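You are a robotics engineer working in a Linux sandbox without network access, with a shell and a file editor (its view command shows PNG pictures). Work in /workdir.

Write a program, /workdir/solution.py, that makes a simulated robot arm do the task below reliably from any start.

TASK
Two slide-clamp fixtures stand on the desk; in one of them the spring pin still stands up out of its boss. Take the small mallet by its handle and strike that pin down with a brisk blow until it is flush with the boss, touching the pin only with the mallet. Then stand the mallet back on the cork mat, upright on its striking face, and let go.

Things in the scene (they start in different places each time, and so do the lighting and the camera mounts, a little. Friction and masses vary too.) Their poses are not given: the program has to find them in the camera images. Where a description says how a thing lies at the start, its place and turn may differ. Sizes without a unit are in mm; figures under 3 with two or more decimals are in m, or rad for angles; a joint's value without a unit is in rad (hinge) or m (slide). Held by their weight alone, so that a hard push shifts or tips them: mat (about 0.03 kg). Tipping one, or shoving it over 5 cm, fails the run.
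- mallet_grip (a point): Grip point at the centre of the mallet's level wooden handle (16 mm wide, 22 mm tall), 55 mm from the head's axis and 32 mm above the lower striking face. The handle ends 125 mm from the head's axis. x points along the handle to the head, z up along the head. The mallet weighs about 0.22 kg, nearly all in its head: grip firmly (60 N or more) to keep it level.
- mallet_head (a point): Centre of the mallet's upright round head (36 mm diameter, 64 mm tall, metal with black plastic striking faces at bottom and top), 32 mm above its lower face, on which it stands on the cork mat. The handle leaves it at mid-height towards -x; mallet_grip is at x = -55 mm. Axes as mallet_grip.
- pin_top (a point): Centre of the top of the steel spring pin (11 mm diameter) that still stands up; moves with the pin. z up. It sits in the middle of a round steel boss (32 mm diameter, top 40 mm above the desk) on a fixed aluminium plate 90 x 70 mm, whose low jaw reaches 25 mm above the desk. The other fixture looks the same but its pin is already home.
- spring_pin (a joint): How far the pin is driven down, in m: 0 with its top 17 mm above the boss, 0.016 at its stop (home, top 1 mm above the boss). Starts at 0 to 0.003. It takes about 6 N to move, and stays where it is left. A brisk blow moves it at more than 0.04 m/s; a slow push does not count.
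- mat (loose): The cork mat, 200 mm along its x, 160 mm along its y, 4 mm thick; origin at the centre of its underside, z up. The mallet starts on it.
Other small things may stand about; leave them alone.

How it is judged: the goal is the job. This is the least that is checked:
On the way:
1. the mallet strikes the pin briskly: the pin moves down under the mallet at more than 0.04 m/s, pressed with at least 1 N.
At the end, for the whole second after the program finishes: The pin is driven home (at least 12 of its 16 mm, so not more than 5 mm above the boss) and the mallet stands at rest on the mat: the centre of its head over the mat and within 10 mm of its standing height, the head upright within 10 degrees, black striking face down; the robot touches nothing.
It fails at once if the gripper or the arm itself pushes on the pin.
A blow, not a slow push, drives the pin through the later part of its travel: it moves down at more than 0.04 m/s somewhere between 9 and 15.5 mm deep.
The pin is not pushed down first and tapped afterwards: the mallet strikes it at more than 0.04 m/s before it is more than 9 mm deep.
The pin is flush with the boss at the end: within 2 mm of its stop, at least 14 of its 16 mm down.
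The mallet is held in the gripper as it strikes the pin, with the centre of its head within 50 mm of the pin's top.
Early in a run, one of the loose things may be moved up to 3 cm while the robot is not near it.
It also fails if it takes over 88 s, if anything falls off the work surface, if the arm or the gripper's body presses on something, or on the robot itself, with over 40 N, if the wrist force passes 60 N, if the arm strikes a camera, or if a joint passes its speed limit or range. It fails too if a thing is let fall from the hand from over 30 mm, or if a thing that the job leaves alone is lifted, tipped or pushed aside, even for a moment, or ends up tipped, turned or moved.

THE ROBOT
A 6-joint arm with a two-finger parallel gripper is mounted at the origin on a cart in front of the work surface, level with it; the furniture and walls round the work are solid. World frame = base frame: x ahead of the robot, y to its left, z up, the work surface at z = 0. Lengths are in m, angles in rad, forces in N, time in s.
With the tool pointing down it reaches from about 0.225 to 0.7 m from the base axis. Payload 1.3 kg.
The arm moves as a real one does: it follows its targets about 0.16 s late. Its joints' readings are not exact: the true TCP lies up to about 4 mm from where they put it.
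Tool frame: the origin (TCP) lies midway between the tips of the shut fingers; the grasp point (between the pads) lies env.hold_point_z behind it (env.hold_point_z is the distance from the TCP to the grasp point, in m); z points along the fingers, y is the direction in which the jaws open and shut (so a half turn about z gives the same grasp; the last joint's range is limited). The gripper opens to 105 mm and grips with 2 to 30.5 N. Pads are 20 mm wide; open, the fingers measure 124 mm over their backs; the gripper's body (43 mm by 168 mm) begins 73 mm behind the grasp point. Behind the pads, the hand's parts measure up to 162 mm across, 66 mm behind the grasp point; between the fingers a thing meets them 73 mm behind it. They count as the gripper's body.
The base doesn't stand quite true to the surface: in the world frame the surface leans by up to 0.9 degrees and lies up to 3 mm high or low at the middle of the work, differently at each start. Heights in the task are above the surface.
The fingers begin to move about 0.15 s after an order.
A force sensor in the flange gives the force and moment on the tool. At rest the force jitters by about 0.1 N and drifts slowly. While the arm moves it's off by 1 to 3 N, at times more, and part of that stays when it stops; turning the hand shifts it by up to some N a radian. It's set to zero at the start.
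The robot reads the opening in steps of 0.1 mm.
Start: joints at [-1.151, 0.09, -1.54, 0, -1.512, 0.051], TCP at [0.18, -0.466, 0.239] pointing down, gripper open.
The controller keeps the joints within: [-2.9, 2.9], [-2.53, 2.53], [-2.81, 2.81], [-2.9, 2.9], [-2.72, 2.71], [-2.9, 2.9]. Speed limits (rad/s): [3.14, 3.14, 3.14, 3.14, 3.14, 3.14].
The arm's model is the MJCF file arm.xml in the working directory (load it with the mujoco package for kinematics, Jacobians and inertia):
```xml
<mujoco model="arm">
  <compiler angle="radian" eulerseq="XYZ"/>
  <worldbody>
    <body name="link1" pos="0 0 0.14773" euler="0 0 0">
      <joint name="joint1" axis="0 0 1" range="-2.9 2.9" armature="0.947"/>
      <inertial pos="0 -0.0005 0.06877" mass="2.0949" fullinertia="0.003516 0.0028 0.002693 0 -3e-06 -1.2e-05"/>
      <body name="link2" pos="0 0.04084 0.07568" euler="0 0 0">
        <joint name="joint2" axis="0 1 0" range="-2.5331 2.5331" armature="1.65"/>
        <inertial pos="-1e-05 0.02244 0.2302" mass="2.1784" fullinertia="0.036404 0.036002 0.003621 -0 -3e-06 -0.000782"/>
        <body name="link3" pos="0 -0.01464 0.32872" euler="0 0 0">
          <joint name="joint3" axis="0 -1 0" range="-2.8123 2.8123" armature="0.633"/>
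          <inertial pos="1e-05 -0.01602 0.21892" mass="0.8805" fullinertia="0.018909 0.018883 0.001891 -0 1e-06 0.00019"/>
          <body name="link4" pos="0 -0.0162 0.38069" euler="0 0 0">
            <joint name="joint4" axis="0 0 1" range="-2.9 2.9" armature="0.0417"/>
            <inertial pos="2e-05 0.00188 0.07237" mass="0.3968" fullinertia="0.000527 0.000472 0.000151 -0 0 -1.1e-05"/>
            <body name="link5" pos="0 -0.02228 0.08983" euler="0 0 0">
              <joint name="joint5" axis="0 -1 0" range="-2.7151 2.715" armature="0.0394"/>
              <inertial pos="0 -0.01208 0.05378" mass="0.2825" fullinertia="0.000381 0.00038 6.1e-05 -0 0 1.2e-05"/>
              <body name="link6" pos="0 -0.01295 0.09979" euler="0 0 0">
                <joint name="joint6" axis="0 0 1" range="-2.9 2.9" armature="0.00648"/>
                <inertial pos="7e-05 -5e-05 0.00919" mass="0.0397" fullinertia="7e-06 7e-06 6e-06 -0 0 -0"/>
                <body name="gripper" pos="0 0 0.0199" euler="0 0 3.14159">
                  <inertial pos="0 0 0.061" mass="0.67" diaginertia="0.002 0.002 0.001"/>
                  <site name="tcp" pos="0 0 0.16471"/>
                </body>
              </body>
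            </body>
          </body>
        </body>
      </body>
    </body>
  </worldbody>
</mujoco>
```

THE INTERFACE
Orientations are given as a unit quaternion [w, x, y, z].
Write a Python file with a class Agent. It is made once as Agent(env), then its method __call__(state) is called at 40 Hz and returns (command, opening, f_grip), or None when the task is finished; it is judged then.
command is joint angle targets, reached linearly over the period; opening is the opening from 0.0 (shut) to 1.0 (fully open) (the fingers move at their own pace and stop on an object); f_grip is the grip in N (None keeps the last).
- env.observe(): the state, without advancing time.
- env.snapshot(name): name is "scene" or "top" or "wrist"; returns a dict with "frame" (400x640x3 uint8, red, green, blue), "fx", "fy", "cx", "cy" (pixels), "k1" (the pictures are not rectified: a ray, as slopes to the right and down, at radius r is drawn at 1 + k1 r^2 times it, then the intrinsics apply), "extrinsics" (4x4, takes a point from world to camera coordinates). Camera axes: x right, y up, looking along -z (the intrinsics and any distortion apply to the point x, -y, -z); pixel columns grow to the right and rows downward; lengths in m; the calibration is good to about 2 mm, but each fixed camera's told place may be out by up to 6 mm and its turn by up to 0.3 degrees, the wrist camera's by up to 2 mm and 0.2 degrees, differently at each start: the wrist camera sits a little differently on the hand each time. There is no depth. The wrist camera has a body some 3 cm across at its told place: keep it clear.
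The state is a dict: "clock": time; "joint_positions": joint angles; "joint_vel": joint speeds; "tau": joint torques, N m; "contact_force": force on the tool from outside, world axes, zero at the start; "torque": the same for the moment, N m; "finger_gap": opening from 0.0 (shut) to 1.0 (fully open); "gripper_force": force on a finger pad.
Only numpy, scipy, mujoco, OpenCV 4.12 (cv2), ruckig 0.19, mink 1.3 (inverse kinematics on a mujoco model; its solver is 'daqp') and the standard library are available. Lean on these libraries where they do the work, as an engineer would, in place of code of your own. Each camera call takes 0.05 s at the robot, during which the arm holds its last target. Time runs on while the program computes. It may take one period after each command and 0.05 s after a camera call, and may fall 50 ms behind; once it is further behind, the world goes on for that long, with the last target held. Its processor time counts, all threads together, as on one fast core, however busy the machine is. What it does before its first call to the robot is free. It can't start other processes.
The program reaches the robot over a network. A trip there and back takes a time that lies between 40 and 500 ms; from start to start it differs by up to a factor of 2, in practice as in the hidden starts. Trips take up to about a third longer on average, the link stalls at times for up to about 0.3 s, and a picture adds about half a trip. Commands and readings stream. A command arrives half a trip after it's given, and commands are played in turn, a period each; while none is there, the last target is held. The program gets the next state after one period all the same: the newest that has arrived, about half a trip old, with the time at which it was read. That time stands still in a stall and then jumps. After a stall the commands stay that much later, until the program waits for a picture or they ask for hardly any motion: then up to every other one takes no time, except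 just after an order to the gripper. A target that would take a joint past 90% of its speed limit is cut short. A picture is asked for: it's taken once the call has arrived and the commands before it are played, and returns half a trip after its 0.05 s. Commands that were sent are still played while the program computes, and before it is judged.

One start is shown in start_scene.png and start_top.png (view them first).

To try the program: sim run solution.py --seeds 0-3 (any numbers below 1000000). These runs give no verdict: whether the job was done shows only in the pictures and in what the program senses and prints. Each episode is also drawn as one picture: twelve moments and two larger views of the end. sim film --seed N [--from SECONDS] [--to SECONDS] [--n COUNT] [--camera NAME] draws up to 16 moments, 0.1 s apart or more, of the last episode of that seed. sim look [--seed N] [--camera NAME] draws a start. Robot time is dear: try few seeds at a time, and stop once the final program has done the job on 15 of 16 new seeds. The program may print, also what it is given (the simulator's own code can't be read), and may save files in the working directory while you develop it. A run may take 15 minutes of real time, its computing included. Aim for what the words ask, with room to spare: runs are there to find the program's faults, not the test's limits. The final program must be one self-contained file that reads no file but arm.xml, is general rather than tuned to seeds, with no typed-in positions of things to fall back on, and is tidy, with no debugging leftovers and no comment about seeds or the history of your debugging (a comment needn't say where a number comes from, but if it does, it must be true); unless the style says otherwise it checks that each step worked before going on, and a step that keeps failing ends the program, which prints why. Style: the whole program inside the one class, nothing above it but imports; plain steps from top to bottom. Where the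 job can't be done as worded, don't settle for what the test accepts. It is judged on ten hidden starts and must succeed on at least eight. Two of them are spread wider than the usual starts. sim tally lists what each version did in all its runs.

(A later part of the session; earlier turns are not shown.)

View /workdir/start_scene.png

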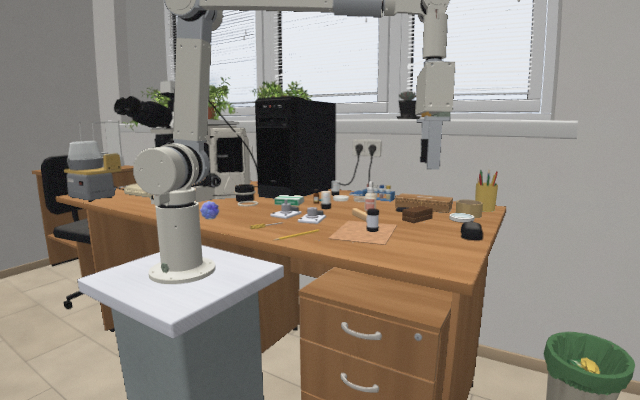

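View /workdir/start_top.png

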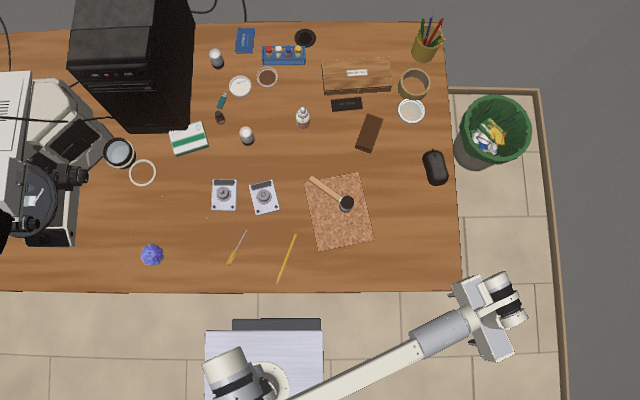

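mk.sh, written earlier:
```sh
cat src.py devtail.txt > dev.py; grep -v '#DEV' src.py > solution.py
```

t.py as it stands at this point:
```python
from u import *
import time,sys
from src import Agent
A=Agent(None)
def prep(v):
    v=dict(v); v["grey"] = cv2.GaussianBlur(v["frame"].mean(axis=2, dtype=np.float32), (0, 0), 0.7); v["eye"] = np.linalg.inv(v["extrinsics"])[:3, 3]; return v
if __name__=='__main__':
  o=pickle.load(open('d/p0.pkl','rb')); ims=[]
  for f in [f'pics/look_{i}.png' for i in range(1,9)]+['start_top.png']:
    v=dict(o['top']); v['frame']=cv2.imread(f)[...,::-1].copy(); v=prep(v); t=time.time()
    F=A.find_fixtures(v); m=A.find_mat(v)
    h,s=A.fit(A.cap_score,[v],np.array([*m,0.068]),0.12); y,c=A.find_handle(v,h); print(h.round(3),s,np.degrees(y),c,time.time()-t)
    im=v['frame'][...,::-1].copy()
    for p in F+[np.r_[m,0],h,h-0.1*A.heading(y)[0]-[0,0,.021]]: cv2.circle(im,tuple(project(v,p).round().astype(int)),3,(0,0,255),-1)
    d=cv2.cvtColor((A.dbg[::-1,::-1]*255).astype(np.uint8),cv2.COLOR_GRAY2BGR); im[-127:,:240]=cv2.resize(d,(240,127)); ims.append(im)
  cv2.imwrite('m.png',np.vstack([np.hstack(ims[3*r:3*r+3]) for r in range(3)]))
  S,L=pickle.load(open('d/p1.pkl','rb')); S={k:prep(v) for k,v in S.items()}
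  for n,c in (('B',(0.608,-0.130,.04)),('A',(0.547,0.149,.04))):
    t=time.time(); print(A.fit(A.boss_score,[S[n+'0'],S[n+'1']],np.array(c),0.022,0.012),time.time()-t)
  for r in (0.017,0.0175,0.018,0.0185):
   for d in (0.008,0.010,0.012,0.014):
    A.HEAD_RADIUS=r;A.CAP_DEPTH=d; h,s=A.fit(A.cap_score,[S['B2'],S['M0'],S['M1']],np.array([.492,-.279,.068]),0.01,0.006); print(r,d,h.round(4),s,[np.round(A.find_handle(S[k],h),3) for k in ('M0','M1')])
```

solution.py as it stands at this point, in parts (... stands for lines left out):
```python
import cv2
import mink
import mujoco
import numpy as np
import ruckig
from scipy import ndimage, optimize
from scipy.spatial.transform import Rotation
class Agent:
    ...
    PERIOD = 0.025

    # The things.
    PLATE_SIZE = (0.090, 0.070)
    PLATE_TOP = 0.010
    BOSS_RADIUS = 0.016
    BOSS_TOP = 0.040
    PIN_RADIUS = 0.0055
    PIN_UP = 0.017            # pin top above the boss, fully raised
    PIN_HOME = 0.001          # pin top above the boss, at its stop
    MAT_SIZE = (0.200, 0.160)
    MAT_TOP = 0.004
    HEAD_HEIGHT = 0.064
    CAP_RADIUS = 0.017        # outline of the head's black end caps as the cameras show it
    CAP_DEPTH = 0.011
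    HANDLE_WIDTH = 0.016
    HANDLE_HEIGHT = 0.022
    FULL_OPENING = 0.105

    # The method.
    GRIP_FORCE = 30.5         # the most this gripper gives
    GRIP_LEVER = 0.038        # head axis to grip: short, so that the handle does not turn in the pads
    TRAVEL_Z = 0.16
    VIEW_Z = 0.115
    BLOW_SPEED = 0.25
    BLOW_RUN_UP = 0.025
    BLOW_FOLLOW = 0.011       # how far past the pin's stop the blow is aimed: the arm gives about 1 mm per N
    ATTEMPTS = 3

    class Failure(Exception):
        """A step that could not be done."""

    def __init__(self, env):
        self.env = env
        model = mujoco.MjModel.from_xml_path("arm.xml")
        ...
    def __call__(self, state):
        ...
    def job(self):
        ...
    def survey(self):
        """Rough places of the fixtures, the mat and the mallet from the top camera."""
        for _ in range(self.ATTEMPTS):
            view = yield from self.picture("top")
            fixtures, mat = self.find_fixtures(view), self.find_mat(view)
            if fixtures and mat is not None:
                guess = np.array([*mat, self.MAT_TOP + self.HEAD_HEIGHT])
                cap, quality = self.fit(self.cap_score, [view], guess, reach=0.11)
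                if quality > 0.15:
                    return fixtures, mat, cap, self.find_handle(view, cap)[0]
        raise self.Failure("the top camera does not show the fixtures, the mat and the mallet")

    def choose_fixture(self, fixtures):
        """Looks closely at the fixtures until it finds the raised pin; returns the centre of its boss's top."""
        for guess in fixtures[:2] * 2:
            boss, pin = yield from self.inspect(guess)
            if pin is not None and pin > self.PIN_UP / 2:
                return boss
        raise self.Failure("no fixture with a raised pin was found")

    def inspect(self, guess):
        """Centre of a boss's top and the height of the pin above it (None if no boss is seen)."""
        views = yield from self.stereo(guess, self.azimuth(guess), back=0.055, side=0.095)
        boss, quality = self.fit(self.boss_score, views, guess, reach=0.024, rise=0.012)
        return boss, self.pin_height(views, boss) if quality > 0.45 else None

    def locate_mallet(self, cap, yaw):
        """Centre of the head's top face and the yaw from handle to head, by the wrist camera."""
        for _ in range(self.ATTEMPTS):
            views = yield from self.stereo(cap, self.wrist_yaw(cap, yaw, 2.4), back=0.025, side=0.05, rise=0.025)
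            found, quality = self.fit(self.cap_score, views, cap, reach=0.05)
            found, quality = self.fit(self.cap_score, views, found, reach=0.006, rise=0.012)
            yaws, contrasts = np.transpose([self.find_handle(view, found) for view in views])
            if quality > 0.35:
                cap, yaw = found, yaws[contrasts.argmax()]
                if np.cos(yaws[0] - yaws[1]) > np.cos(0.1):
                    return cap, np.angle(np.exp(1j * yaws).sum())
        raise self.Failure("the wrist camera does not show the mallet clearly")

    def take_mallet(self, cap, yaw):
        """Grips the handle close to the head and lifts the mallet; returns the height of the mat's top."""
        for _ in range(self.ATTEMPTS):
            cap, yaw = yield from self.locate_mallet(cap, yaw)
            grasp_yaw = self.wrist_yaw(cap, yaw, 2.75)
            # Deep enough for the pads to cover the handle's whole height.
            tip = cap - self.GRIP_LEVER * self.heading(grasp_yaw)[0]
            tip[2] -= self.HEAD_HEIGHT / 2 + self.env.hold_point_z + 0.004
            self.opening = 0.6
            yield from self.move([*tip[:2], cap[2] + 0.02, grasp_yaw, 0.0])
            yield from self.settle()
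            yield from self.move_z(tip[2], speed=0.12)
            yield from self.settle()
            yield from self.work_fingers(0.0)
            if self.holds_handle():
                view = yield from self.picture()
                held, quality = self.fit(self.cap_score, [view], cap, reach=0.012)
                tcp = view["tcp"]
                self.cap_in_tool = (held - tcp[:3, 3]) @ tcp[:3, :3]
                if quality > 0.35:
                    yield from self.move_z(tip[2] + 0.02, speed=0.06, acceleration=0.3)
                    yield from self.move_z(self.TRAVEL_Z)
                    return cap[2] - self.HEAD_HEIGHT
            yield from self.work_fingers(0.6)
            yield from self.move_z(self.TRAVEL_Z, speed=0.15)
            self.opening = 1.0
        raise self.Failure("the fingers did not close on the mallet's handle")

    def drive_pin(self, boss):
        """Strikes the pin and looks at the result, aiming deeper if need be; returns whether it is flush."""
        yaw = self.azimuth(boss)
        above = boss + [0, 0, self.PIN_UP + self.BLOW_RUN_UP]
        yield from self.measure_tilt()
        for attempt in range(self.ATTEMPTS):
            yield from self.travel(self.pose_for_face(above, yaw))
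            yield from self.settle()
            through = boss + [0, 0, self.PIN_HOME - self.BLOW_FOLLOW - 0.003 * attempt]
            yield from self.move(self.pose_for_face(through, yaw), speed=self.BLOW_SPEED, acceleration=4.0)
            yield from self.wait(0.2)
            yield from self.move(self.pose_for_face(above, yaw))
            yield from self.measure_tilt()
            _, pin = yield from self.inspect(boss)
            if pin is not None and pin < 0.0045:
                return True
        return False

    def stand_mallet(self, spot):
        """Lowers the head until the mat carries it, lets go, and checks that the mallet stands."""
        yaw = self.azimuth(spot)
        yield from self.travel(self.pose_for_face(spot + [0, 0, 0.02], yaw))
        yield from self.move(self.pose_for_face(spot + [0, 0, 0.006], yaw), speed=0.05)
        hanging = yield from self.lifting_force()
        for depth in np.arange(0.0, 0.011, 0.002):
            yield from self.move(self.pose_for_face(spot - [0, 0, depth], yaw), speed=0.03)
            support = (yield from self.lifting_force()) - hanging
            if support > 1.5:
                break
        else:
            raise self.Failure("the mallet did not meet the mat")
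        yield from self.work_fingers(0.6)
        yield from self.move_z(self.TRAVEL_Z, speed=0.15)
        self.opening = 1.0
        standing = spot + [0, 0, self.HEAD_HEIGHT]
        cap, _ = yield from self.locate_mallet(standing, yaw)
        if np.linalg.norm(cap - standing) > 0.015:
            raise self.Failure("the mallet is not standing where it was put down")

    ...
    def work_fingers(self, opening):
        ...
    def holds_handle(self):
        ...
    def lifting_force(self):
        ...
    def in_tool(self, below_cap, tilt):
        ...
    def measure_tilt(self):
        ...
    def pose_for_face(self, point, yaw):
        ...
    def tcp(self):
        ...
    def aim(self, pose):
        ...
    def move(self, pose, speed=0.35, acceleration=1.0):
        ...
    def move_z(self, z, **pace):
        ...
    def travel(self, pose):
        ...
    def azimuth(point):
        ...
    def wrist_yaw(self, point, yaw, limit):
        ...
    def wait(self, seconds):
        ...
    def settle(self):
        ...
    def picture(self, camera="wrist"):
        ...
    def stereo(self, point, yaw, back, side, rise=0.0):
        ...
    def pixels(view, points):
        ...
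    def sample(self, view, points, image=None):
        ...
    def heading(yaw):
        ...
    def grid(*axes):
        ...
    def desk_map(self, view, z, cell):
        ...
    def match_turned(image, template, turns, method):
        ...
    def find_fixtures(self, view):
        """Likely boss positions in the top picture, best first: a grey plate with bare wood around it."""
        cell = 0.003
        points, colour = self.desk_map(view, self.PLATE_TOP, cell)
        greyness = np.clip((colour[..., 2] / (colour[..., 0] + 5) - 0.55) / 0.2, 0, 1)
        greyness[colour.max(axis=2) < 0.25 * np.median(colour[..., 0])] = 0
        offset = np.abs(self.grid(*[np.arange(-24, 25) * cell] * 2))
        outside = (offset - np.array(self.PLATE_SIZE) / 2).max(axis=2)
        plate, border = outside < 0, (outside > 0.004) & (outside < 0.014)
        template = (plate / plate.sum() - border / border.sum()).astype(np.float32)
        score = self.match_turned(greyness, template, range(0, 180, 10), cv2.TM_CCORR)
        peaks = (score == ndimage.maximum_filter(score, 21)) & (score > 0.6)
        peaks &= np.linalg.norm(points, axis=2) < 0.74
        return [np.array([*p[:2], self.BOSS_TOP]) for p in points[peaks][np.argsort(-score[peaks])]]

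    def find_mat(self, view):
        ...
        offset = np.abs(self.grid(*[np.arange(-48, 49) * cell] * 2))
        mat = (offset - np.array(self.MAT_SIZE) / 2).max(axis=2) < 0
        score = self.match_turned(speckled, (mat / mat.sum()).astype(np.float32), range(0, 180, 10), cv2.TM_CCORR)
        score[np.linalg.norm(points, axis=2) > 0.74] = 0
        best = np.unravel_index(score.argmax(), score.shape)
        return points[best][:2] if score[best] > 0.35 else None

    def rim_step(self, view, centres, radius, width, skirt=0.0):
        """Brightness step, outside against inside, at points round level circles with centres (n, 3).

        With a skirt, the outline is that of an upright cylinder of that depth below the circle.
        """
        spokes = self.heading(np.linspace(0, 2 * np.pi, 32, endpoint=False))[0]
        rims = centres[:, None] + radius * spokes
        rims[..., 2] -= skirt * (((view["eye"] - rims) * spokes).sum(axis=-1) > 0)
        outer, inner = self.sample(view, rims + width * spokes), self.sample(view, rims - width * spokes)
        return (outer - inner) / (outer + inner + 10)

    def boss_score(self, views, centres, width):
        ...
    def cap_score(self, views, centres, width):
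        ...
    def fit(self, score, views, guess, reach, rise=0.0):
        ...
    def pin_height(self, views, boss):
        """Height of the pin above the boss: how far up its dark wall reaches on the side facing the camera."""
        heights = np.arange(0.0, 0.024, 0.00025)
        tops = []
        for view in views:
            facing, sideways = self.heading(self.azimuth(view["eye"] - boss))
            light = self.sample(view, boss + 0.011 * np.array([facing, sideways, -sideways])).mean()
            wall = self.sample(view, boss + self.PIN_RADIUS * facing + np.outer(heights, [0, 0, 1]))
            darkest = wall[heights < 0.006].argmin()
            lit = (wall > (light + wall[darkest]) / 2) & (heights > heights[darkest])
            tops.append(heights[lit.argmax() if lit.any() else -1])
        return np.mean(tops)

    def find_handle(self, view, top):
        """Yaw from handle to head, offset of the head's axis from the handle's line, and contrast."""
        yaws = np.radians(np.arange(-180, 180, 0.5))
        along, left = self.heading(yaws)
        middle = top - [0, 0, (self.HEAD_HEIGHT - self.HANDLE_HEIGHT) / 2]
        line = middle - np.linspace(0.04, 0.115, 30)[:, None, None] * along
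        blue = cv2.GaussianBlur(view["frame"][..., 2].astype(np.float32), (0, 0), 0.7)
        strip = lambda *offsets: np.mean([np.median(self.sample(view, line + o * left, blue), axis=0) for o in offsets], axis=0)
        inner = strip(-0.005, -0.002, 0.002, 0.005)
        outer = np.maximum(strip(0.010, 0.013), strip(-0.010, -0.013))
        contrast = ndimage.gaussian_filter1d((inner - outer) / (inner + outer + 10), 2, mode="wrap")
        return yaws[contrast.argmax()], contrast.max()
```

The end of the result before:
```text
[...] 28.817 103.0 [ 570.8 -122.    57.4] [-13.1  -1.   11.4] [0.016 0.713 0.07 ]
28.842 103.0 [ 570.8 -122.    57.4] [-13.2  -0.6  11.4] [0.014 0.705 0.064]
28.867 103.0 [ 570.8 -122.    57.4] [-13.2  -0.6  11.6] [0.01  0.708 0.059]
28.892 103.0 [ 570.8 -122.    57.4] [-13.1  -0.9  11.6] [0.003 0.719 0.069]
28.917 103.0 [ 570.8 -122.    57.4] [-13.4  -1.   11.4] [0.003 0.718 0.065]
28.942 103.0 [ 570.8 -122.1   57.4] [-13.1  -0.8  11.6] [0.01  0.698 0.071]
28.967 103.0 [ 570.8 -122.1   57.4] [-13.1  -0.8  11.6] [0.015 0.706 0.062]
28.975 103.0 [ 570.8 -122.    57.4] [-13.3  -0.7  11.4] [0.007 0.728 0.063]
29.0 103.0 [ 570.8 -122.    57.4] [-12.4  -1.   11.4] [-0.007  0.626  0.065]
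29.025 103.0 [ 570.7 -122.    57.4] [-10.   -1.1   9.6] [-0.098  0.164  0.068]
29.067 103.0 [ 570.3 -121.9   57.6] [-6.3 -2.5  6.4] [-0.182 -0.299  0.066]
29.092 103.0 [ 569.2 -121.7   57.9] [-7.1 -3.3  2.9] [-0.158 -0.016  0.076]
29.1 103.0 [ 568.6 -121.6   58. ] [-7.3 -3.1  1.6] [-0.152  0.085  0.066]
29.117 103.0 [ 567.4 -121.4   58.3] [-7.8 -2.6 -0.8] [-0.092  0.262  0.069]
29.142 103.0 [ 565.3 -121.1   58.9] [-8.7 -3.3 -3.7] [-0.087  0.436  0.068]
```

```bash
cd /workdir; python - <<'E'
s=open('src.py').read()
def rep(a,b):
    global s
    assert a in s,a
    s=s.replace(a,b)
rep("        return np.mean(tops)","        return np.mean(tops) - self.PIN_SHOULDER")
rep("    MAT_SIZE =","    PIN_SHOULDER = 0.0028     # the shaded, rounded edge of the pin's top makes its wall look this much taller\n    MAT_SIZE =")
rep("pin < 0.0045:\n                return True\n","pin < self.PIN_HOME + 0.0012:\n                return True\n            if self.state[\"clock\"] > self.LAST_BLOW_TIME:\n                break\n")
rep("    ATTEMPTS = 3\n","    LAST_BLOW_TIME = 56.0     # a later blow would leave too little time to put the mallet back\n    ATTEMPTS = 3\n")
rep("yaw, 2.75)","yaw, 2.7)")
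s=s.replace("self.opening = 0.6","self.opening = self.CLEAR_OPENING").replace("work_fingers(0.6)","work_fingers(self.CLEAR_OPENING)")
rep("    TRAVEL_Z =","    CLEAR_OPENING = 0.75      # share of the full opening with which the fingers pass the handle\n    TRAVEL_Z =")
open('src.py','w').write(s)
E
cat >> devtail.txt <<'E'
            B=[(a['clock'],T[2,3],a['contact_force'][2]) for a,p,T,m in s.log if m=='blow']
            if B:
                B=np.array(B); B=B[np.r_[True,np.diff(B[:,0])>0]]; k=B[:,1].argmin(); lo=B[k,1]; v=-np.diff(B[:k+1,1])/np.diff(B[:k+1,0]); z=(B[1:k+1,1]+B[:k,1])/2-lo
                print('blow: Fpeak',round(B[:,2].max()-B[0,2],1),'low',round(lo,4),'h:v',' '.join('%.0f:%.2f'%(a*1e3,b) for a,b in zip(z,v) if 0.002<a<0.026))
E
python - <<'E'
s=open('/workdir/devtail.txt').read().replace("        return r\n","")+"        return r\n"
open('/workdir/devtail.txt','w').write(s)
E
sh mk.sh; sim run dev.py --seeds 1-4 | tee o.txt
```

```text
seed 1: ran (64.95 s, 0.53 s of it while the program computed)
  peaks (forces smoothed over 0.04 s; joint_speed as a share of its limit): {'wrist_N': 19.81, 'joint_speed': 0.57}
  printed:
    [[0.448 0.069 0.01  0.978]
     [0.553 0.189 0.01  0.994]
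     [0.685 0.228 0.01  0.839]]
    mat [ 0.511 -0.249  0.004] 0.9211298
    boss 6.2 [0.5601 0.1831 0.0401] 0.54 -0.0001
    boss 10.7 [0.453  0.0671 0.0307] 0.54 0.007
    boss 15.2 [0.5601 0.1834 0.0406] 0.53 -0.0003
    boss 19.8 [0.4524 0.0665 0.0287] 0.52 0.009
    mallet 24.3 [ 0.5514 -0.2381  0.068 ] 1.169 [ 0.5594 -0.248   0.0671] 0.67 [ 1.161 -2.505] [0.17 0.07]
    mallet 27.8 [ 0.5594 -0.248   0.0671] 1.161 [ 0.5595 -0.2478  0.0671] 0.68 [1.134 1.161] [0.076 0.146]
    grip 15.817961165048546 30.497193932533264
    held [ 0.5598 -0.2475  0.0671] 0.8174378871917725 [ 0.0385  0.0002 -0.0476]
    tilt 35.0 -0.5 0.83
    tilt 39.8 24.75 0.63
    boss 44.4 [0.4535 0.063  0.0169] 0.64 -0.0026
    place 0.0 0.12 -0.0002
    place 0.002 3.47 0.0005
    mallet 56.8 [ 0.511  -0.249   0.0671] -0.453 [ 0.5108 -0.2478  0.0666] 0.68 [-0.454 -1.204] [0.17  0.071]
    mallet 60.2 [ 0.5108 -0.2478  0.0666] -0.454 [ 0.5107 -0.2478  0.0666] 0.68 [-1.204 -0.454] [0.069 0.173]
    mallet 63.4 [ 0.5107 -0.2478  0.0666] -0.454 [ 0.5107 -0.2478  0.0667] 0.68 [-0.454 -1.204] [0.174 0.07 ]
    Stopped: the wrist camera does not show the mallet clearly
    d/r05802509.pkl
    blow: Fpeak 20.6 low 0.0401 h:v 25:0.19 21:0.20 17:0.18 14:0.15 11:0.13 7:0.10 4:0.07 3:0.06
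seed 2: ran (22.82 s, 0.39 s of it while the program computed)
  peaks (forces smoothed over 0.04 s; joint_speed as a share of its limit): {'wrist_N': 0.95, 'joint_speed': 0.31}
  printed:
    [[0.568 0.114 0.01  0.997]
     [0.577 0.003 0.01  0.994]
     [0.697 0.225 0.01  0.76 ]]
    mat [ 0.421 -0.372  0.004] 0.91340506
    boss 6.5 [0.566  0.0991 0.0334] 0.52 0.0047
    boss 11.4 [ 0.5769 -0.0131  0.0293] 0.5 0.0061
    boss 16.2 [0.5662 0.0991 0.0334] 0.52 0.0051
    boss 21.1 [ 0.577  -0.0129  0.0293] 0.5 0.0066
    Stopped: no fixture with a raised pin was found
    d/r05f19c92.pkl
seed 3: ran (49.45 s, 0.38 s of it while the program computed)
  peaks (forces smoothed over 0.04 s; joint_speed as a share of its limit): {'wrist_N': 14.49, 'joint_speed': 0.34}
  printed:
    [[ 0.484  0.135  0.01   0.997]
     [ 0.529 -0.063  0.01   0.98 ]
     [ 0.691  0.216  0.01   0.774]]
    mat [ 0.421 -0.33   0.004] 0.9262835
    boss 6.1 [0.4877 0.1391 0.0401] 0.57 0.0007
    boss 11.0 [ 0.5401 -0.05    0.0326] 0.47 0.0156
    mallet 16.3 [ 0.4587 -0.3202  0.068 ] -1.763 [ 0.4601 -0.3156  0.065 ] 0.81 [-1.772 -1.754] [0.247 0.242]
    grip 15.817961165048546 30.161342832506747
    held [ 0.4585 -0.3158  0.065 ] 0.8569897413253784 [ 0.0385  0.0015 -0.0477]
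    tilt 24.0 0.0 0.84
    tilt 29.4 12.25 0.82
    boss 34.1 [ 0.5316 -0.057   0.0177] 0.67 0.0001
    place 0.0 -0.03 -0.0002
    place 0.002 -0.16 0.0001
    place 0.004 7.27 0.001
    mallet 47.8 [ 0.421 -0.33   0.065] -0.665 [ 0.4207 -0.3299  0.0636] 0.8 [-0.654 -0.672] [0.22  0.215]
    Done: the pin is home and the mallet stands on the mat.
    d/r05baf9a4.pkl
    blow: Fpeak 17.4 low 0.0465 h:v 25:0.21 20:0.20 13:0.18 7:0.10 6:0.09 4:0.07 3:0.04
seed 4: ran (41.13 s, 0.2 s of it while the program computed)
  peaks (forces smoothed over 0.04 s; joint_speed as a share of its limit): {'wrist_N': 15.29, 'joint_speed': 0.32}
  printed:
    [[ 0.562  0.087  0.01   0.988]
     [ 0.574 -0.051  0.01   0.976]
     [ 0.685  0.222  0.01   0.802]]
    mat [ 0.493 -0.258  0.004] 0.92307305
    boss 5.9 [0.5699 0.084  0.0402] 0.66 0.0117
    mallet 10.8 [ 0.4851 -0.2838  0.068 ] -0.934 [ 0.4925 -0.2893  0.0691] 0.72 [-0.916 -0.942] [0.155 0.17 ]
    grip 15.817961165048546 30.412781238555908
    held [ 0.4919 -0.2901  0.0691] 0.7747159600257874 [ 0.0383  0.0009 -0.0475]
    tilt 18.0 0.25 0.76
    tilt 22.8 3.5 0.79
    boss 27.4 [0.5701 0.0841 0.0402] 0.66 0.0021
    place 0.0 0.71 -0.0001
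    place 0.002 7.85 0.0012
    mallet 39.5 [ 0.493  -0.258   0.0691] -0.482 [ 0.4939 -0.2581  0.0687] 0.72 [-0.471 -0.489] [0.22  0.167]
    Done: the pin is home and the mallet stands on the mat.
    d/r056ce3f0.pkl
    blow: Fpeak 16.8 low 0.0535 h:v 22:0.22 20:0.23 15:0.20 8:0.15 2:0.07
seed 1 drawn, picture: /workdir/pics/film_8_1.png
seed 2 drawn, picture: /workdir/pics/film_8_2.png
seed 3 drawn, picture: /workdir/pics/film_8_3.png
seed 4 drawn, picture: /workdir/pics/film_8_4.png
4 run
```

```bash
cd /workdir; cat > t5.py <<'E'
from t import *
rows=[]
for f,cs in (('r05802509',[(0.56,.183),(.453,.067)]),('r05f19c92',[(.566,.1),(.577,-.01)]),('r05baf9a4',[(.488,.139),(.535,-.055)])):
    V,L=pickle.load(open(f'd/{f}.pkl','rb'))
    rows.append([ortho(V[1+i],cs[i//2],(.06,.06),.04,0.00025)[:480,:480,::-1] for i in range(4)])
cv2.imwrite('m.png',cv2.convertScaleAbs(np.vstack([np.hstack(r) for r in rows]),alpha=1.2))
V,L=pickle.load(open('d/r05802509.pkl','rb'))
cv2.imwrite('m2.png',np.vstack([np.hstack([V[i]['frame'][...,::-1] for i in r]) for r in ((9,10,15),(-1,-2,16))]))
E
python t5.py
```

View /workdir/m.png

View /workdir/m2.png

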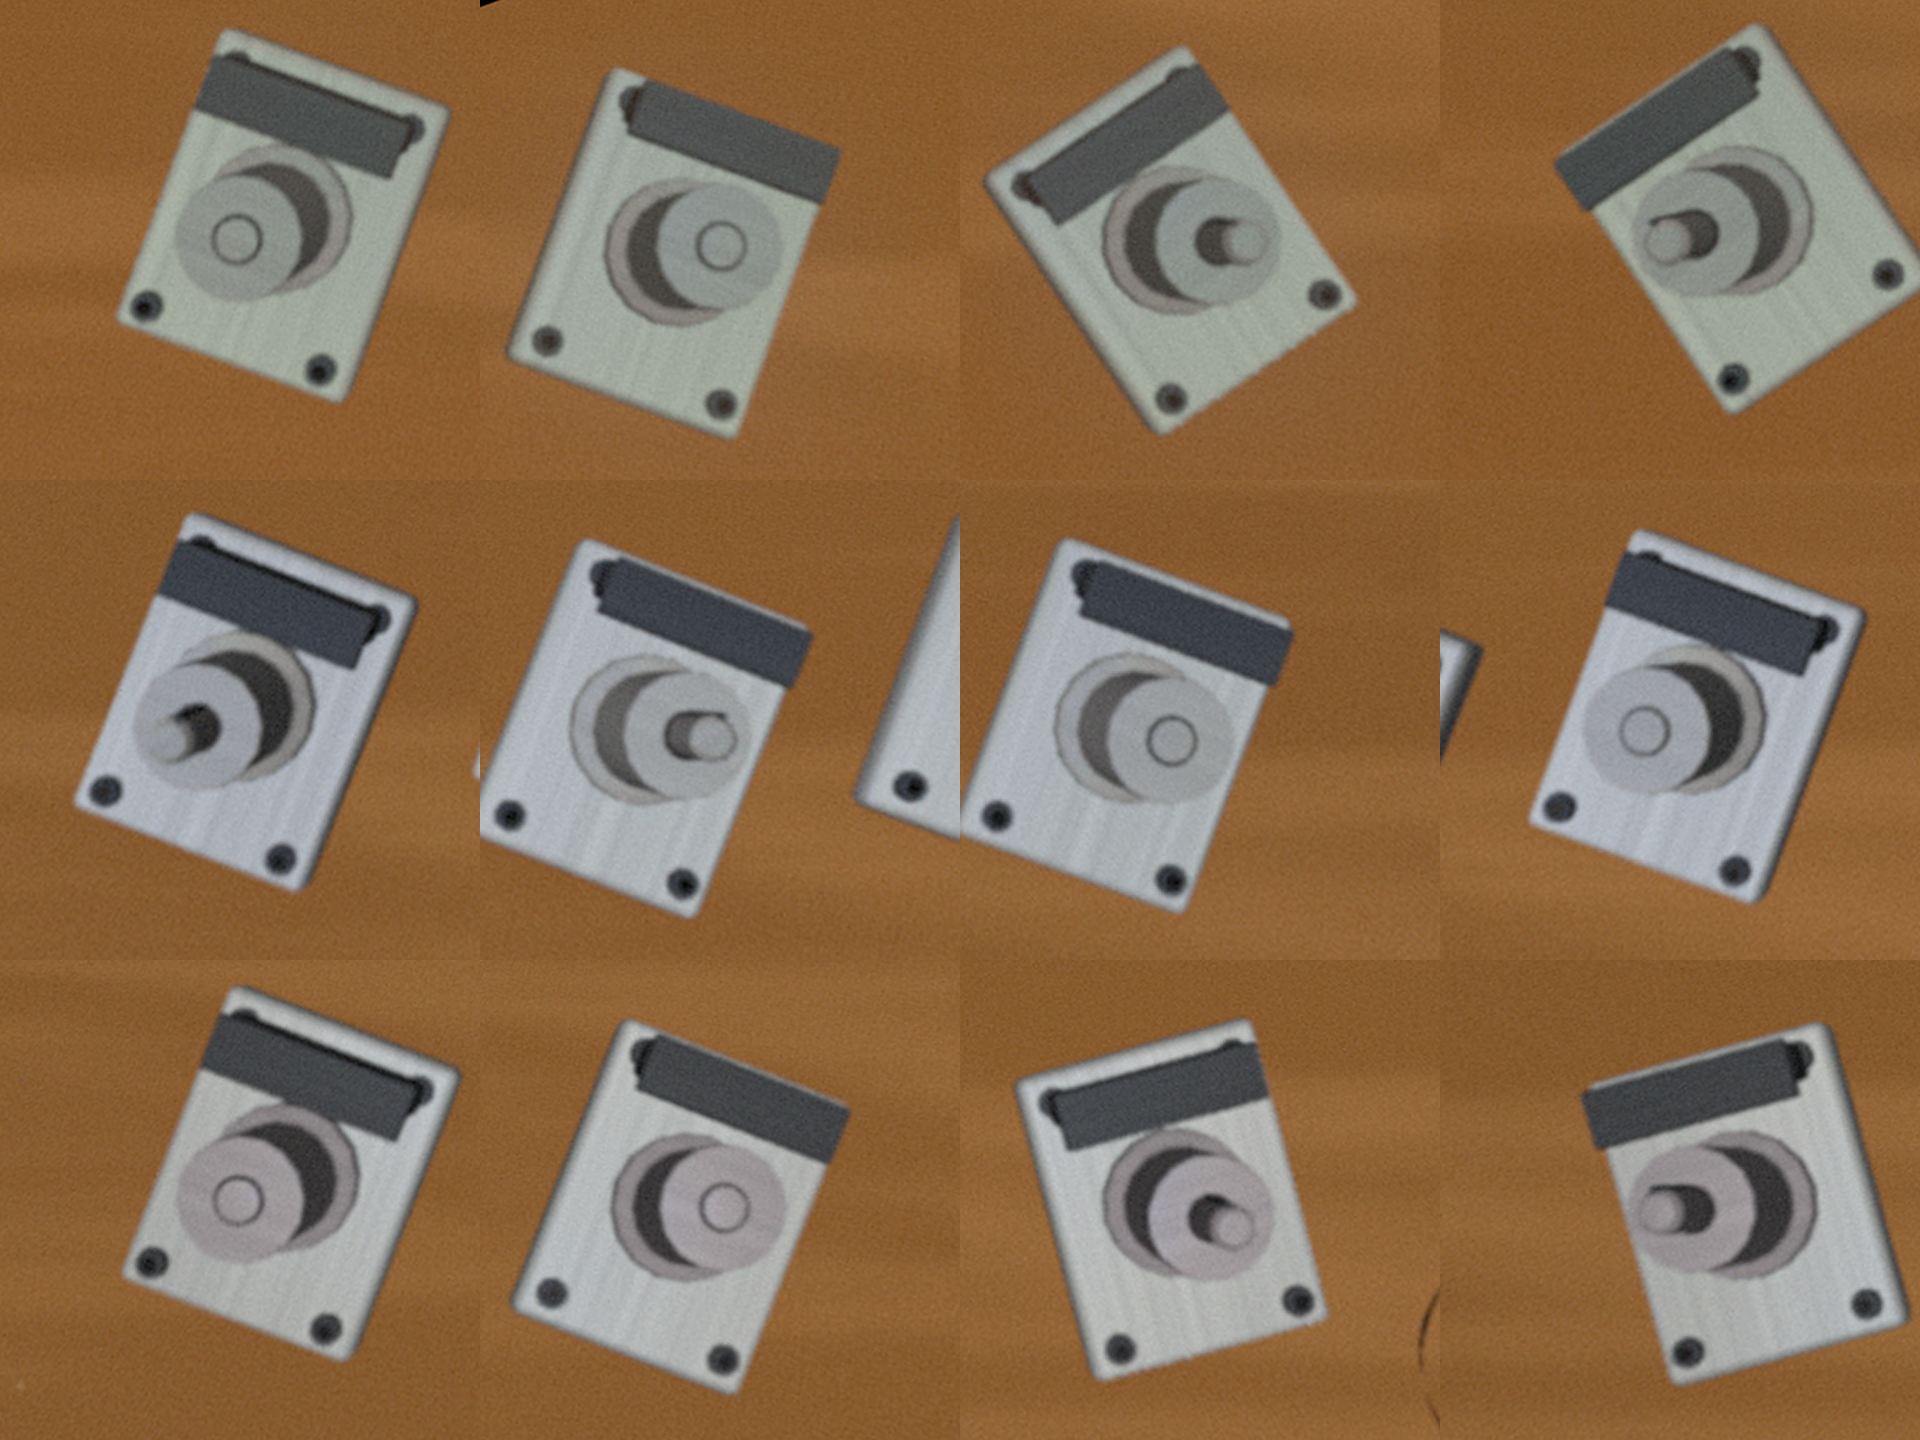

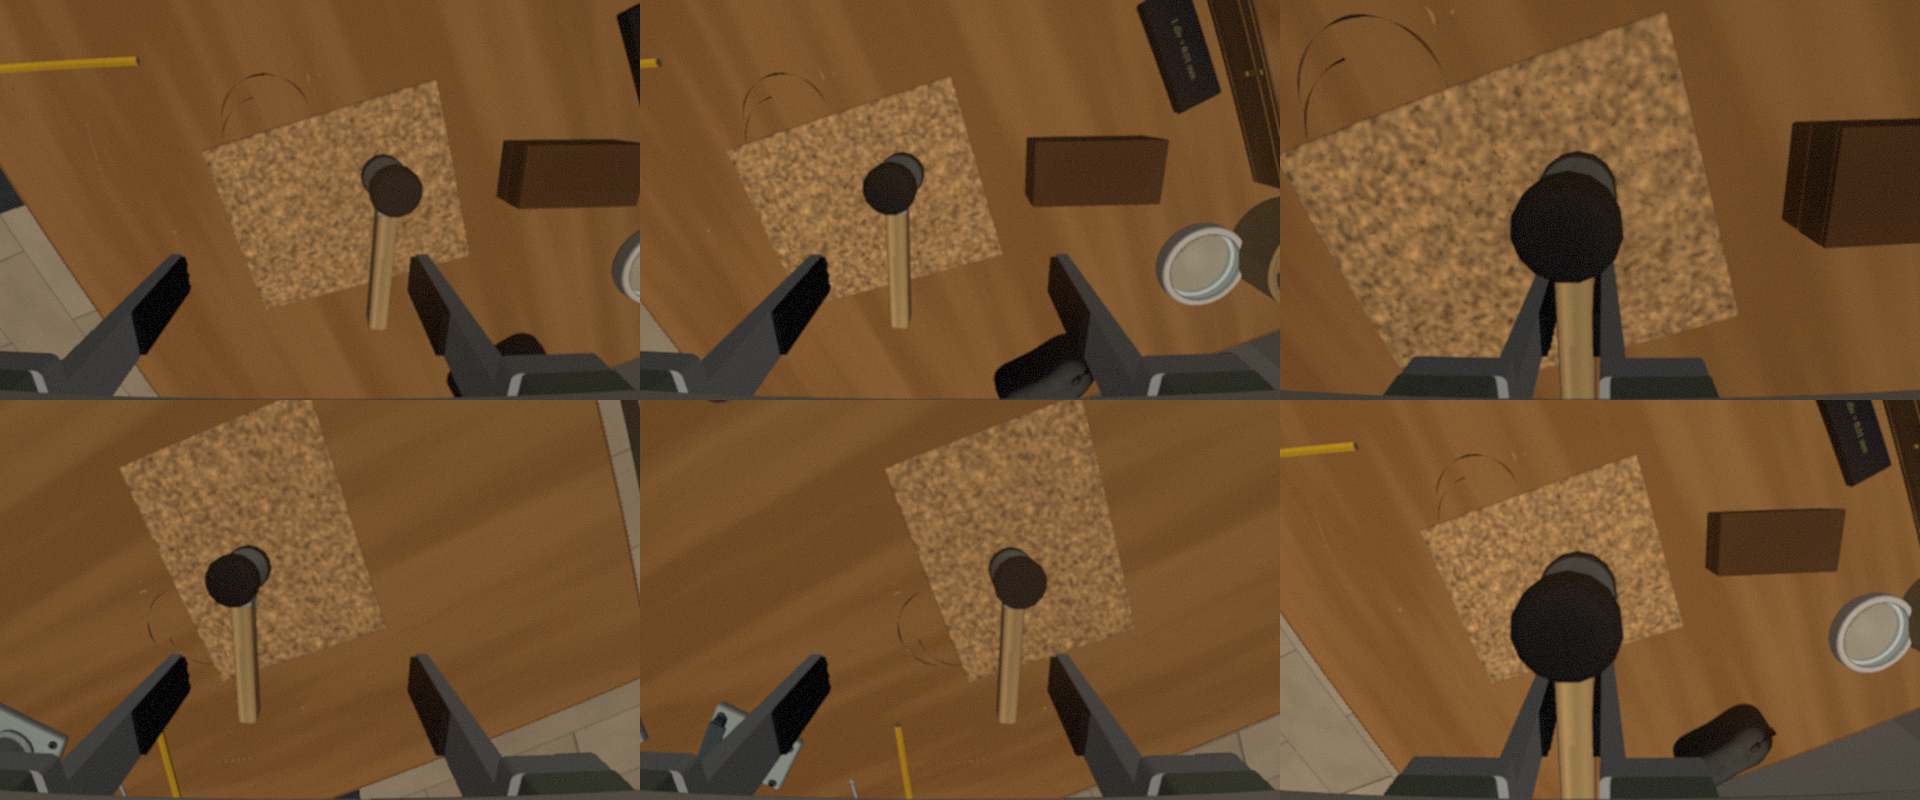

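```bash
cd /workdir; python - <<'E'
s=open('src.py').read()
def rep(a,b):
    global s
    assert a in s,a
    s=s.replace(a,b)
def between(a,b,new):
    global s
    i=s.index(a); j=s.index(b,i) if b else len(s); s=s[:i]+new+s[j:]
between("    def rim_step","    def fit(",'''    def rim_step(self, view, rims, spokes, width):
        """Relative brightness step across rim points: outside, along the spokes, against inside."""
        outer, inner = self.sample(view, rims + width * spokes), self.sample(view, rims - width * spokes)
        return (outer - inner) / (outer + inner + 10)

    def boss_score(self, views, centres, width):
        """How well a boss with its top at each centre (n, 3) explains the pictures, up to 1.

        Its top can be as bright as the plate, so this looks for the dark wall that faces the camera:
        the wall's upper edge, its lower edge, and the dark rim of the pin's bore.
        """
        steps = []
        for view in views:
            facing = self.azimuth(view["eye"] - centres.mean(axis=0))
            spokes = self.heading(facing + np.radians(np.linspace(-70, 70, 13)))[0]
            top = centres[:, None] + self.BOSS_RADIUS * spokes
            bore = centres[:, None] + self.BORE_RADIUS * spokes
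            steps += [-self.rim_step(view, top, spokes, width),
                      self.rim_step(view, top - [0, 0, self.BOSS_WALL], spokes, width),
                      self.rim_step(view, bore, spokes, width)]
        return np.tanh(np.array(steps) / 0.25).mean(axis=(0, 2))

    def cap_score(self, views, centres, width):
        """How well the mallet's black cap, with its top at each centre (n, 3), explains the pictures, up to 1."""
        spokes = self.heading(np.linspace(0, 2 * np.pi, 32, endpoint=False))[0]
        steps = []
        for view in views:
            rims = centres[:, None] + self.CAP_RADIUS * spokes
            # On the side facing the camera the outline is the cap's lower edge.
            rims[..., 2] -= self.CAP_DEPTH * (((view["eye"] - rims) * spokes).sum(axis=-1) > 0)
            steps.append(self.rim_step(view, rims, spokes, width))
        return np.tanh(np.array(steps) / 0.4).mean(axis=(0, 2))

''')
between("    def find_handle",None,'''    def find_handle(self, views, cap):
        """Yaw from the handle to the head, and how clearly it beats other directions.

        The handle can have the cork's colour, but it is smooth along its length and has shaded edges.
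        """
        yaws = np.radians(np.arange(-180, 180, 1.0))
        along, left = self.heading(yaws)
        start = cap - [0, 0, (self.HEAD_HEIGHT - self.HANDLE_HEIGHT) / 2]
        lines = start - np.linspace(0.04, 0.115, 26)[:, None, None] * along
        offsets = np.arange(-0.011, 0.0111, 0.001)
        strips = lines + offsets[:, None, None, None] * left
        score = np.zeros(len(yaws))
        for view in views:
            light = np.log(self.sample(view, strips) + 10)  # by offset, distance and yaw
            middle = light[np.abs(offsets) < 0.0035].mean(axis=0)
            shade = np.percentile(middle - light, 30, axis=1)
            edges = np.minimum(shade[offsets < -0.0055].max(axis=0), shade[offsets > 0.0055].max(axis=0))
            roughness = np.abs(np.diff(middle, axis=0)).mean(axis=0)
            score += (edges - roughness) / len(views)
        score = ndimage.gaussian_filter1d(score, 1.5, mode="wrap")
        best = score.argmax()
        return yaws[best], score[best] - score[np.cos(yaws - yaws[best]) < np.cos(0.3)].max()
''')
rep("    PIN_RADIUS","    BOSS_WALL = 0.024         # height of the boss above its foot\n    BORE_RADIUS = 0.006\n    PIN_RADIUS")
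rep("self.find_handle(view, cap)[0]","self.find_handle([view], cap)[0]")
between("            yaws, contrasts =","        raise self.Failure(\"the wrist",'''            found_yaw, margin = self.find_handle(views, found)
            print('mallet',round(self.state['clock'],1),cap.round(4),round(yaw,3),found.round(4),round(quality,2),round(found_yaw,3),round(margin,3))#DEV
            if quality > 0.35:
                cap, yaw = found, found_yaw
                if margin > 0.03:
                    return cap, yaw
''')
open('src.py','w').write(s)
E
cat > t6.py <<'E'
from t import *
D={'r0608ca94':([(1,.543,.148),(3,.604,-.131),(11,.604,-.131)],),'r05802509':([(1,0.56,.183),(3,.453,.067),(19,.453,.067)],),'r05f19c92':([(1,.566,.1),(3,.577,-.01)],),'r05baf9a4':([(1,.488,.139),(3,.535,-.055),(13,.535,-.055)],),'r056ce3f0':([(1,.57,.084),(11,.57,.084)],)}
for f,(cs,) in D.items():
    V,L=pickle.load(open(f'd/{f}.pkl','rb')); V=[prep(v) for v in V]
    pairs=[(i,np.linalg.norm(V[i]['eye']-V[i+1]['eye']),(V[i]['T'][:3,3]+V[i+1]['T'][:3,3])/2,V[i]['T'][:3,0]) for i in range(1,len(V)-1) if abs(V[i]['eye'][2]-V[i+1]['eye'][2])<0.003 and np.abs(V[i]['T'][:3,0]-V[i+1]['T'][:3,0]).max()<.02]
    print(f)
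    m=A.find_mat(V[0]); h,s=A.fit(A.cap_score,V[:1],np.array([*m,0.068]),0.11); print(' top',A.find_handle(V[:1],h))
    for i,b,c,ex in pairs:
        if abs(b-0.19)<0.005:
            g=c+0.055*ex; g[2]=.04; out=[]
            for w in (0.020,0.022,0.024,0.026):
                A.BOSS_WALL=w; p,q=A.fit(A.boss_score,V[i:i+2],g,0.024,0.012); out.append(f'{(p*1e3).round(1)} {q:.2f} {A.pin_height(V[i:i+2],p)*1e3:.1f}')
            print(' boss',i,*out,sep=' | ')
        if abs(b-0.1)<0.005:
            g=c+0.025*ex; g[2]=.068; p,q=A.fit(A.cap_score,V[i:i+2],g,0.03,0.006); print(' cap',i,p.round(4),round(q,2),np.round(A.find_handle(V[i:i+2],p),3),np.round(A.find_handle(V[i:i+1],p),3),np.round(A.find_handle(V[i+1:i+2],p),3))
o=pickle.load(open('d/p0.pkl','rb'))
for f in [f'pics/look_{i}.png' for i in range(1,9)]+['start_top.png']:
    v=dict(o['top']); v['frame']=cv2.imread(f)[...,::-1].copy(); v=prep(v);m=A.find_mat(v)
    h,s=A.fit(A.cap_score,[v],np.array([*m,0.068]),0.12); y,c=A.find_handle([v],h); print(np.degrees(y),c)
E
python t6.py | grep -v ^mat
```

```text
r0608ca94
 top (np.float64(1.413716694115407), np.float64(0.20074671660438323))
 boss | 1 | [543.5 148.1  44.9] 0.50 1.3 | [543.5 148.1  45.3] 0.52 0.8 | [543.4 148.1  45.5] 0.50 0.7 | [543.3 148.1  45.7] 0.46 0.5
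 boss | 3 | [ 604.2 -131.3   43.8] 0.63 15.0 | [ 604.1 -131.2   44.2] 0.66 14.6 | [ 604.1 -131.2   44.6] 0.66 14.2 | [ 604.1 -131.2   45. ] 0.64 13.7
 cap 5 [ 0.494  -0.2818  0.0689] 0.83 [1.396 0.259] [1.396 0.259] [1.414 0.243]
 boss | 13 | [ 604.2 -131.3   43.3] 0.61 2.3 | [ 604.3 -131.3   43.7] 0.63 2.1 | [ 604.3 -131.3   44. ] 0.62 1.7 | [ 604.3 -131.2   44.3] 0.59 1.5
 cap 18 [ 0.428  -0.3163  0.0679] 0.84 [-0.646  0.295] [-0.646  0.283] [-0.646  0.277]
r05802509
 top (np.float64(1.1693705988362009), np.float64(0.056616950329412316))
 boss | 1 | [559.4 183.3  38.5] 0.47 1.5 | [559.4 183.3  38.8] 0.48 1.2 | [559.4 183.3  39.1] 0.47 0.7 | [559.4 183.3  39.3] 0.43 0.6
 boss | 3 | [453.9  62.8  40.3] 0.58 14.2 | [453.8  62.8  40.7] 0.61 13.7 | [453.8  62.8  41.2] 0.61 13.3 | [453.8  62.9  41.5] 0.59 12.9
 boss | 5 | [559.4 183.3  38.5] 0.47 1.3 | [559.5 183.3  38.9] 0.48 1.1 | [559.4 183.3  39.1] 0.46 0.8 | [559.4 183.3  39.2] 0.43 0.6
 boss | 7 | [453.8  62.8  40.3] 0.59 14.0 | [453.8  62.8  40.8] 0.62 13.4 | [453.8  62.8  41.2] 0.62 13.1 | [453.8  62.8  41.5] 0.60 12.7
 cap 9 [ 0.5594 -0.248   0.067 ] 0.67 [1.134 0.117] [1.152 0.103] [1.134 0.093]
 cap 11 [ 0.5595 -0.2478  0.0671] 0.68 [1.134 0.119] [1.134 0.077] [1.152 0.121]
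 boss | 19 | [453.9  63.   39.8] 0.55 2.6 | [453.8  62.9  40. ] 0.57 2.2 | [453.9  62.9  40.4] 0.56 1.9 | [453.9  63.   40.7] 0.53 1.7
 cap 24 [ 0.5108 -0.2478  0.0667] 0.68 [-0.471  0.117] [-0.471  0.158] [-0.489  0.076]
 cap 26 [ 0.5107 -0.2478  0.0666] 0.68 [-0.471  0.111] [-0.489  0.07 ] [-0.471  0.154]
 cap 28 [ 0.5107 -0.2478  0.0666] 0.68 [-0.471  0.112] [-0.471  0.153] [-0.489  0.07 ]
r05f19c92
 top (np.float64(0.8726646259971648), np.float64(0.18397356939020457))
 boss | 1 | [563.4 109.5  42.3] 0.59 13.4 | [563.5 109.5  42.7] 0.62 12.9 | [563.5 109.5  43.2] 0.63 12.6 | [563.5 109.6  43.5] 0.61 12.3
 boss | 3 | [573.4  -2.   40.1] 0.48 1.8 | [573.3  -2.   40.4] 0.49 1.6 | [573.2  -2.1  40.7] 0.47 1.2 | [573.1  -2.1  41. ] 0.44 0.8
 boss | 5 | [563.5 109.5  42.3] 0.60 13.3 | [563.4 109.5  42.7] 0.63 13.1 | [563.4 109.5  43.1] 0.63 12.6 | [563.5 109.6  43.5] 0.61 12.2
 boss | 7 | [573.4  -2.   40. ] 0.47 2.1 | [573.3  -2.   40.4] 0.48 1.6 | [573.3  -2.1  40.7] 0.47 1.3 | [573.1  -2.1  40.9] 0.43 1.0
r05baf9a4
 top (np.float64(-1.7627825445142729), np.float64(0.26771162867405834))
 boss | 1 | [487.5 138.8  38.9] 0.54 1.7 | [487.5 138.7  39.3] 0.54 1.2 | [487.5 138.7  39.8] 0.52 0.7 | [487.2 138.6  39.8] 0.48 0.5
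 boss | 3 | [531.8 -57.9  40.2] 0.68 13.7 | [531.8 -57.9  40.8] 0.71 13.2 | [531.8 -57.9  41.2] 0.72 12.7 | [531.8 -57.9  41.5] 0.69 12.3
 cap 5 [ 0.4601 -0.3156  0.065 ] 0.81 [-1.763  0.305] [-1.763  0.3  ] [-1.763  0.305]
 boss | 13 | [531.7 -57.7  39.6] 0.64 2.5 | [531.7 -57.8  40. ] 0.66 2.1 | [531.7 -57.7  40.1] 0.65 1.8 | [531.7 -57.8  40.4] 0.61 1.5
 cap 19 [ 0.4207 -0.3299  0.0636] 0.8 [-0.663  0.287] [-0.663  0.315] [-0.663  0.231]
r056ce3f0
 top (np.float64(-0.9250245035569946), np.float64(0.1625803827817735))
 boss | 1 | [569.9  84.   40.9] 0.69 11.1 | [569.8  84.   41.5] 0.71 10.6 | [569.8  84.   41.9] 0.70 10.1 | [569.9  84.   42.3] 0.68 9.6
 cap 3 [ 0.4926 -0.2893  0.069 ] 0.72 [-0.925  0.235] [-0.925  0.246] [-0.925  0.193]
 boss | 11 | [569.9  84.1  40.2] 0.63 1.9 | [569.8  84.   40.5] 0.64 1.8 | [569.9  84.   40.8] 0.62 1.5 | [569.8  84.1  41. ] 0.57 1.2
 cap 16 [ 0.494  -0.2581  0.0687] 0.72 [-0.489  0.249] [-0.471  0.256] [-0.489  0.242]
81.0 0.20134348061960905
67.0 0.05833194883084505
51.0 0.18430590184699128
-100.0 0.26841327890326316
-49.0 0.1673059771542633
42.0 0.07299318978491418
-66.0 0.13136790492932665
1.0 0.27592422845513925
-127.00000000000001 0.14832392215690418
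```

```bash
cd /workdir; python - <<'E'
s=open('src.py').read()
def rep(a,b):
    global s
    assert a in s,a
    s=s.replace(a,b)
def between(a,b,new):
    global s
    i=s.index(a); j=s.index(b,i) if b else len(s); s=s[:i]+new+s[j:]
rep("BOSS_WALL = 0.024","BOSS_WALL = 0.023")
between("    PIN_SHOULDER","    MAT_SIZE","")
rep(" - self.PIN_SHOULDER","")
rep("    LAST_BLOW","    RAISED_READING = 0.009    # pin_height reads more than this for a pin that stands up\n    FLUSH_READING = 0.0052    # and less than this at its stop, where the bore's dark rim adds about 3.5 mm\n    LAST_BLOW")
rep("pin > self.PIN_UP / 2","pin > self.RAISED_READING"); rep("pin < self.PIN_HOME + 0.0012","pin < self.FLUSH_READING")
rep("quality > 0.45","quality > 0.3")
rep('"""Height of the pin above the boss: how far','"""Apparent height of the pin above the boss: how far')
rep("        greyness[colour.max(axis=2) < 0.25 * np.median(colour[..., 0])] = 0\n","""        black = colour.max(axis=2) < 0.25 * np.median(colour[..., 0])
        green_or_blue = colour[..., 1:].max(axis=2) > 1.6 * colour[..., 0] + 10
        greyness[black | green_or_blue] = 0
""")
open('src.py','w').write(s)
E
sh mk.sh; sim run dev.py --seeds 1,2,5,6 | tee o.txt
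```

```text
seed 1: ran (45.07 s, 0.31 s of it while the program computed)
  peaks (forces smoothed over 0.04 s; joint_speed as a share of its limit): {'wrist_N': 15.76, 'joint_speed': 0.56}
  printed:
    [[0.448 0.069 0.01  0.978]
     [0.553 0.189 0.01  0.994]
     [0.685 0.228 0.01  0.632]]
    mat [ 0.511 -0.249  0.004] 0.9211298
    boss 6.2 [0.5594 0.1833 0.039 ] 0.48 0.0036
    boss 10.7 [0.4538 0.0628 0.041 ] 0.61 0.0162
    mallet 15.2 [ 0.5514 -0.2381  0.068 ] 1.169 [ 0.5594 -0.2479  0.067 ] 0.66 1.134 0.118
    grip 15.817961165048546 30.479137301445007
    held [ 0.5597 -0.2478  0.067 ] 0.8163303732872009 [ 0.0381  0.0001 -0.0474]
    tilt 22.5 -1.0 0.83
    tilt 27.3 3.5 0.83
    boss 31.8 [0.4539 0.0629 0.0403] 0.57 0.0049
    place 0.0 1.04 0.0001
    place 0.002 7.58 0.0017
    mallet 43.5 [ 0.511 -0.249  0.067] -0.453 [ 0.512  -0.2485  0.0665] 0.68 -0.454 0.111
    Done: the pin is home and the mallet stands on the mat.
    d/r05802509.pkl
    blow: Fpeak 15.9 low 0.0532 h:v 23:0.22 18:0.21 14:0.19 10:0.17 7:0.14 4:0.11 2:0.06
seed 2: ran (56.2 s, 0.36 s of it while the program computed)
  peaks (forces smoothed over 0.04 s; joint_speed as a share of its limit): {'wrist_N': 14.69, 'joint_speed': 0.4}
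  printed:
    [[0.568 0.114 0.01  0.997]
     [0.577 0.003 0.01  0.994]]
    mat [ 0.421 -0.372  0.004] 0.91340506
    boss 6.5 [0.5635 0.1095 0.0429] 0.63 0.0155
    mallet 12.0 [ 0.434  -0.3451  0.068 ] 0.873 [ 0.433  -0.351   0.0629] 0.84 0.855 0.249
    grip 15.817961165048546 30.051717460155487
    held [ 0.4335 -0.3517  0.0629] 0.8873090744018555 [ 0.0378  0.0009 -0.0477]
    tilt 20.4 -0.25 0.88
    tilt 26.0 1.75 0.86
    boss 31.1 [0.5635 0.1094 0.042 ] 0.56 0.0054
    tilt 36.2 7.25 0.84
    boss 41.0 [0.5635 0.1094 0.0421] 0.56 0.005
    place 0.0 -0.42 -0.0001
    place 0.002 6.99 0.001
    mallet 54.5 [ 0.421  -0.372   0.0629] -0.724 [ 0.4213 -0.3737  0.0626] 0.82 -0.733 0.278
    Done: the pin is home and the mallet stands on the mat.
    d/r05f19c92.pkl
    blow: Fpeak 14.6 low 0.0525 h:v 24:0.21 20:0.20 16:0.17 12:0.15 8:0.12 5:0.09 3:0.04 3:0.01 3:0.00 2:0.00 2:0.00 2:0.00 2:-0.00 2:0.00 2:-0.00 2:-0.00 2:0.00 2:-0.00 3:-0.00 3:-0.01 6:-0.05 10:-0.15 14:-0.17 19:-0.18 22:-0.17 24:0.23 18:0.23 12:0.21 8:0.18 4:0.10 2:0.05
seed 5: ran (50.28 s, 0.32 s of it while the program computed)
  peaks (forces smoothed over 0.04 s; joint_speed as a share of its limit): {'wrist_N': 14.72, 'joint_speed': 0.63}
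  printed:
    [[0.493 0.018 0.01  0.99 ]
     [0.589 0.153 0.01  0.998]]
    mat [ 0.418 -0.27   0.004] 0.9192705
    boss 6.7 [0.5922 0.1521 0.0417] 0.52 0.004
    boss 11.7 [0.4966 0.0164 0.041 ] 0.68 0.0146
    mallet 16.5 [ 0.444  -0.2845  0.068 ] 0.698 [ 0.4509 -0.2881  0.0628] 0.81 0.681 0.157
    grip 15.817961165048546 30.172176361083984
    held [ 0.4518 -0.289   0.0628] 0.8282522559165955 [ 0.0381  0.0014 -0.0478]
    tilt 25.0 0.25 0.78
    tilt 30.2 3.0 0.78
    boss 35.2 [0.4966 0.0165 0.0397] 0.58 0.0049
    place 0.0 1.48 -0.0001
    place 0.002 8.74 0.0015
    mallet 48.5 [ 0.418  -0.27    0.0628] -0.574 [ 0.4192 -0.2717  0.0626] 0.8 -0.576 0.111
    Done: the pin is home and the mallet stands on the mat.
    d/r05514330.pkl
    blow: Fpeak 16.2 low 0.0529 h:v 26:0.21 14:0.19 10:0.17 6:0.13 3:0.10
seed 6: ran (41.63 s, 0.28 s of it while the program computed)
  peaks (forces smoothed over 0.04 s; joint_speed as a share of its limit): {'wrist_N': 13.85, 'joint_speed': 0.32}
  printed:
    [[ 0.553 -0.066  0.01   0.996]
     [ 0.565  0.042  0.01   1.   ]
     [ 0.694  0.207  0.01   0.615]]
    mat [ 0.394 -0.3    0.004] 0.9188257
    boss 5.8 [0.5706 0.0415 0.0445] 0.68 0.0156
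    mallet 10.9 [ 0.374  -0.3317  0.068 ] -1.082 [ 0.3736 -0.332   0.0711] 0.82 -1.1 0.168
    grip 15.817961165048546 30.23924231529236
    held [ 0.3724 -0.3327  0.0711] 0.8491382002830505 [ 0.038   0.0014 -0.0474]
    tilt 18.4 0.5 0.84
    tilt 23.2 1.25 0.81
    boss 27.8 [0.5707 0.0416 0.0436] 0.62 0.0044
    place 0.0 0.44 -0.0001
    place 0.002 9.23 0.0012
    mallet 40.0 [ 0.394  -0.3     0.0711] -0.651 [ 0.3952 -0.3006  0.0706] 0.82 -0.663 0.193
    Done: the pin is home and the mallet stands on the mat.
    d/r0544d1d7.pkl
    blow: Fpeak 16.6 low 0.0578 h:v 24:0.22 19:0.23 14:0.19 9:0.17 5:0.13 3:0.10
seed 1 drawn, picture: /workdir/pics/film_12_1.png
seed 2 drawn, picture: /workdir/pics/film_12_2.png
seed 5 drawn, picture: /workdir/pics/film_12_5.png
seed 6 drawn, picture: /workdir/pics/film_12_6.png
4 run
```

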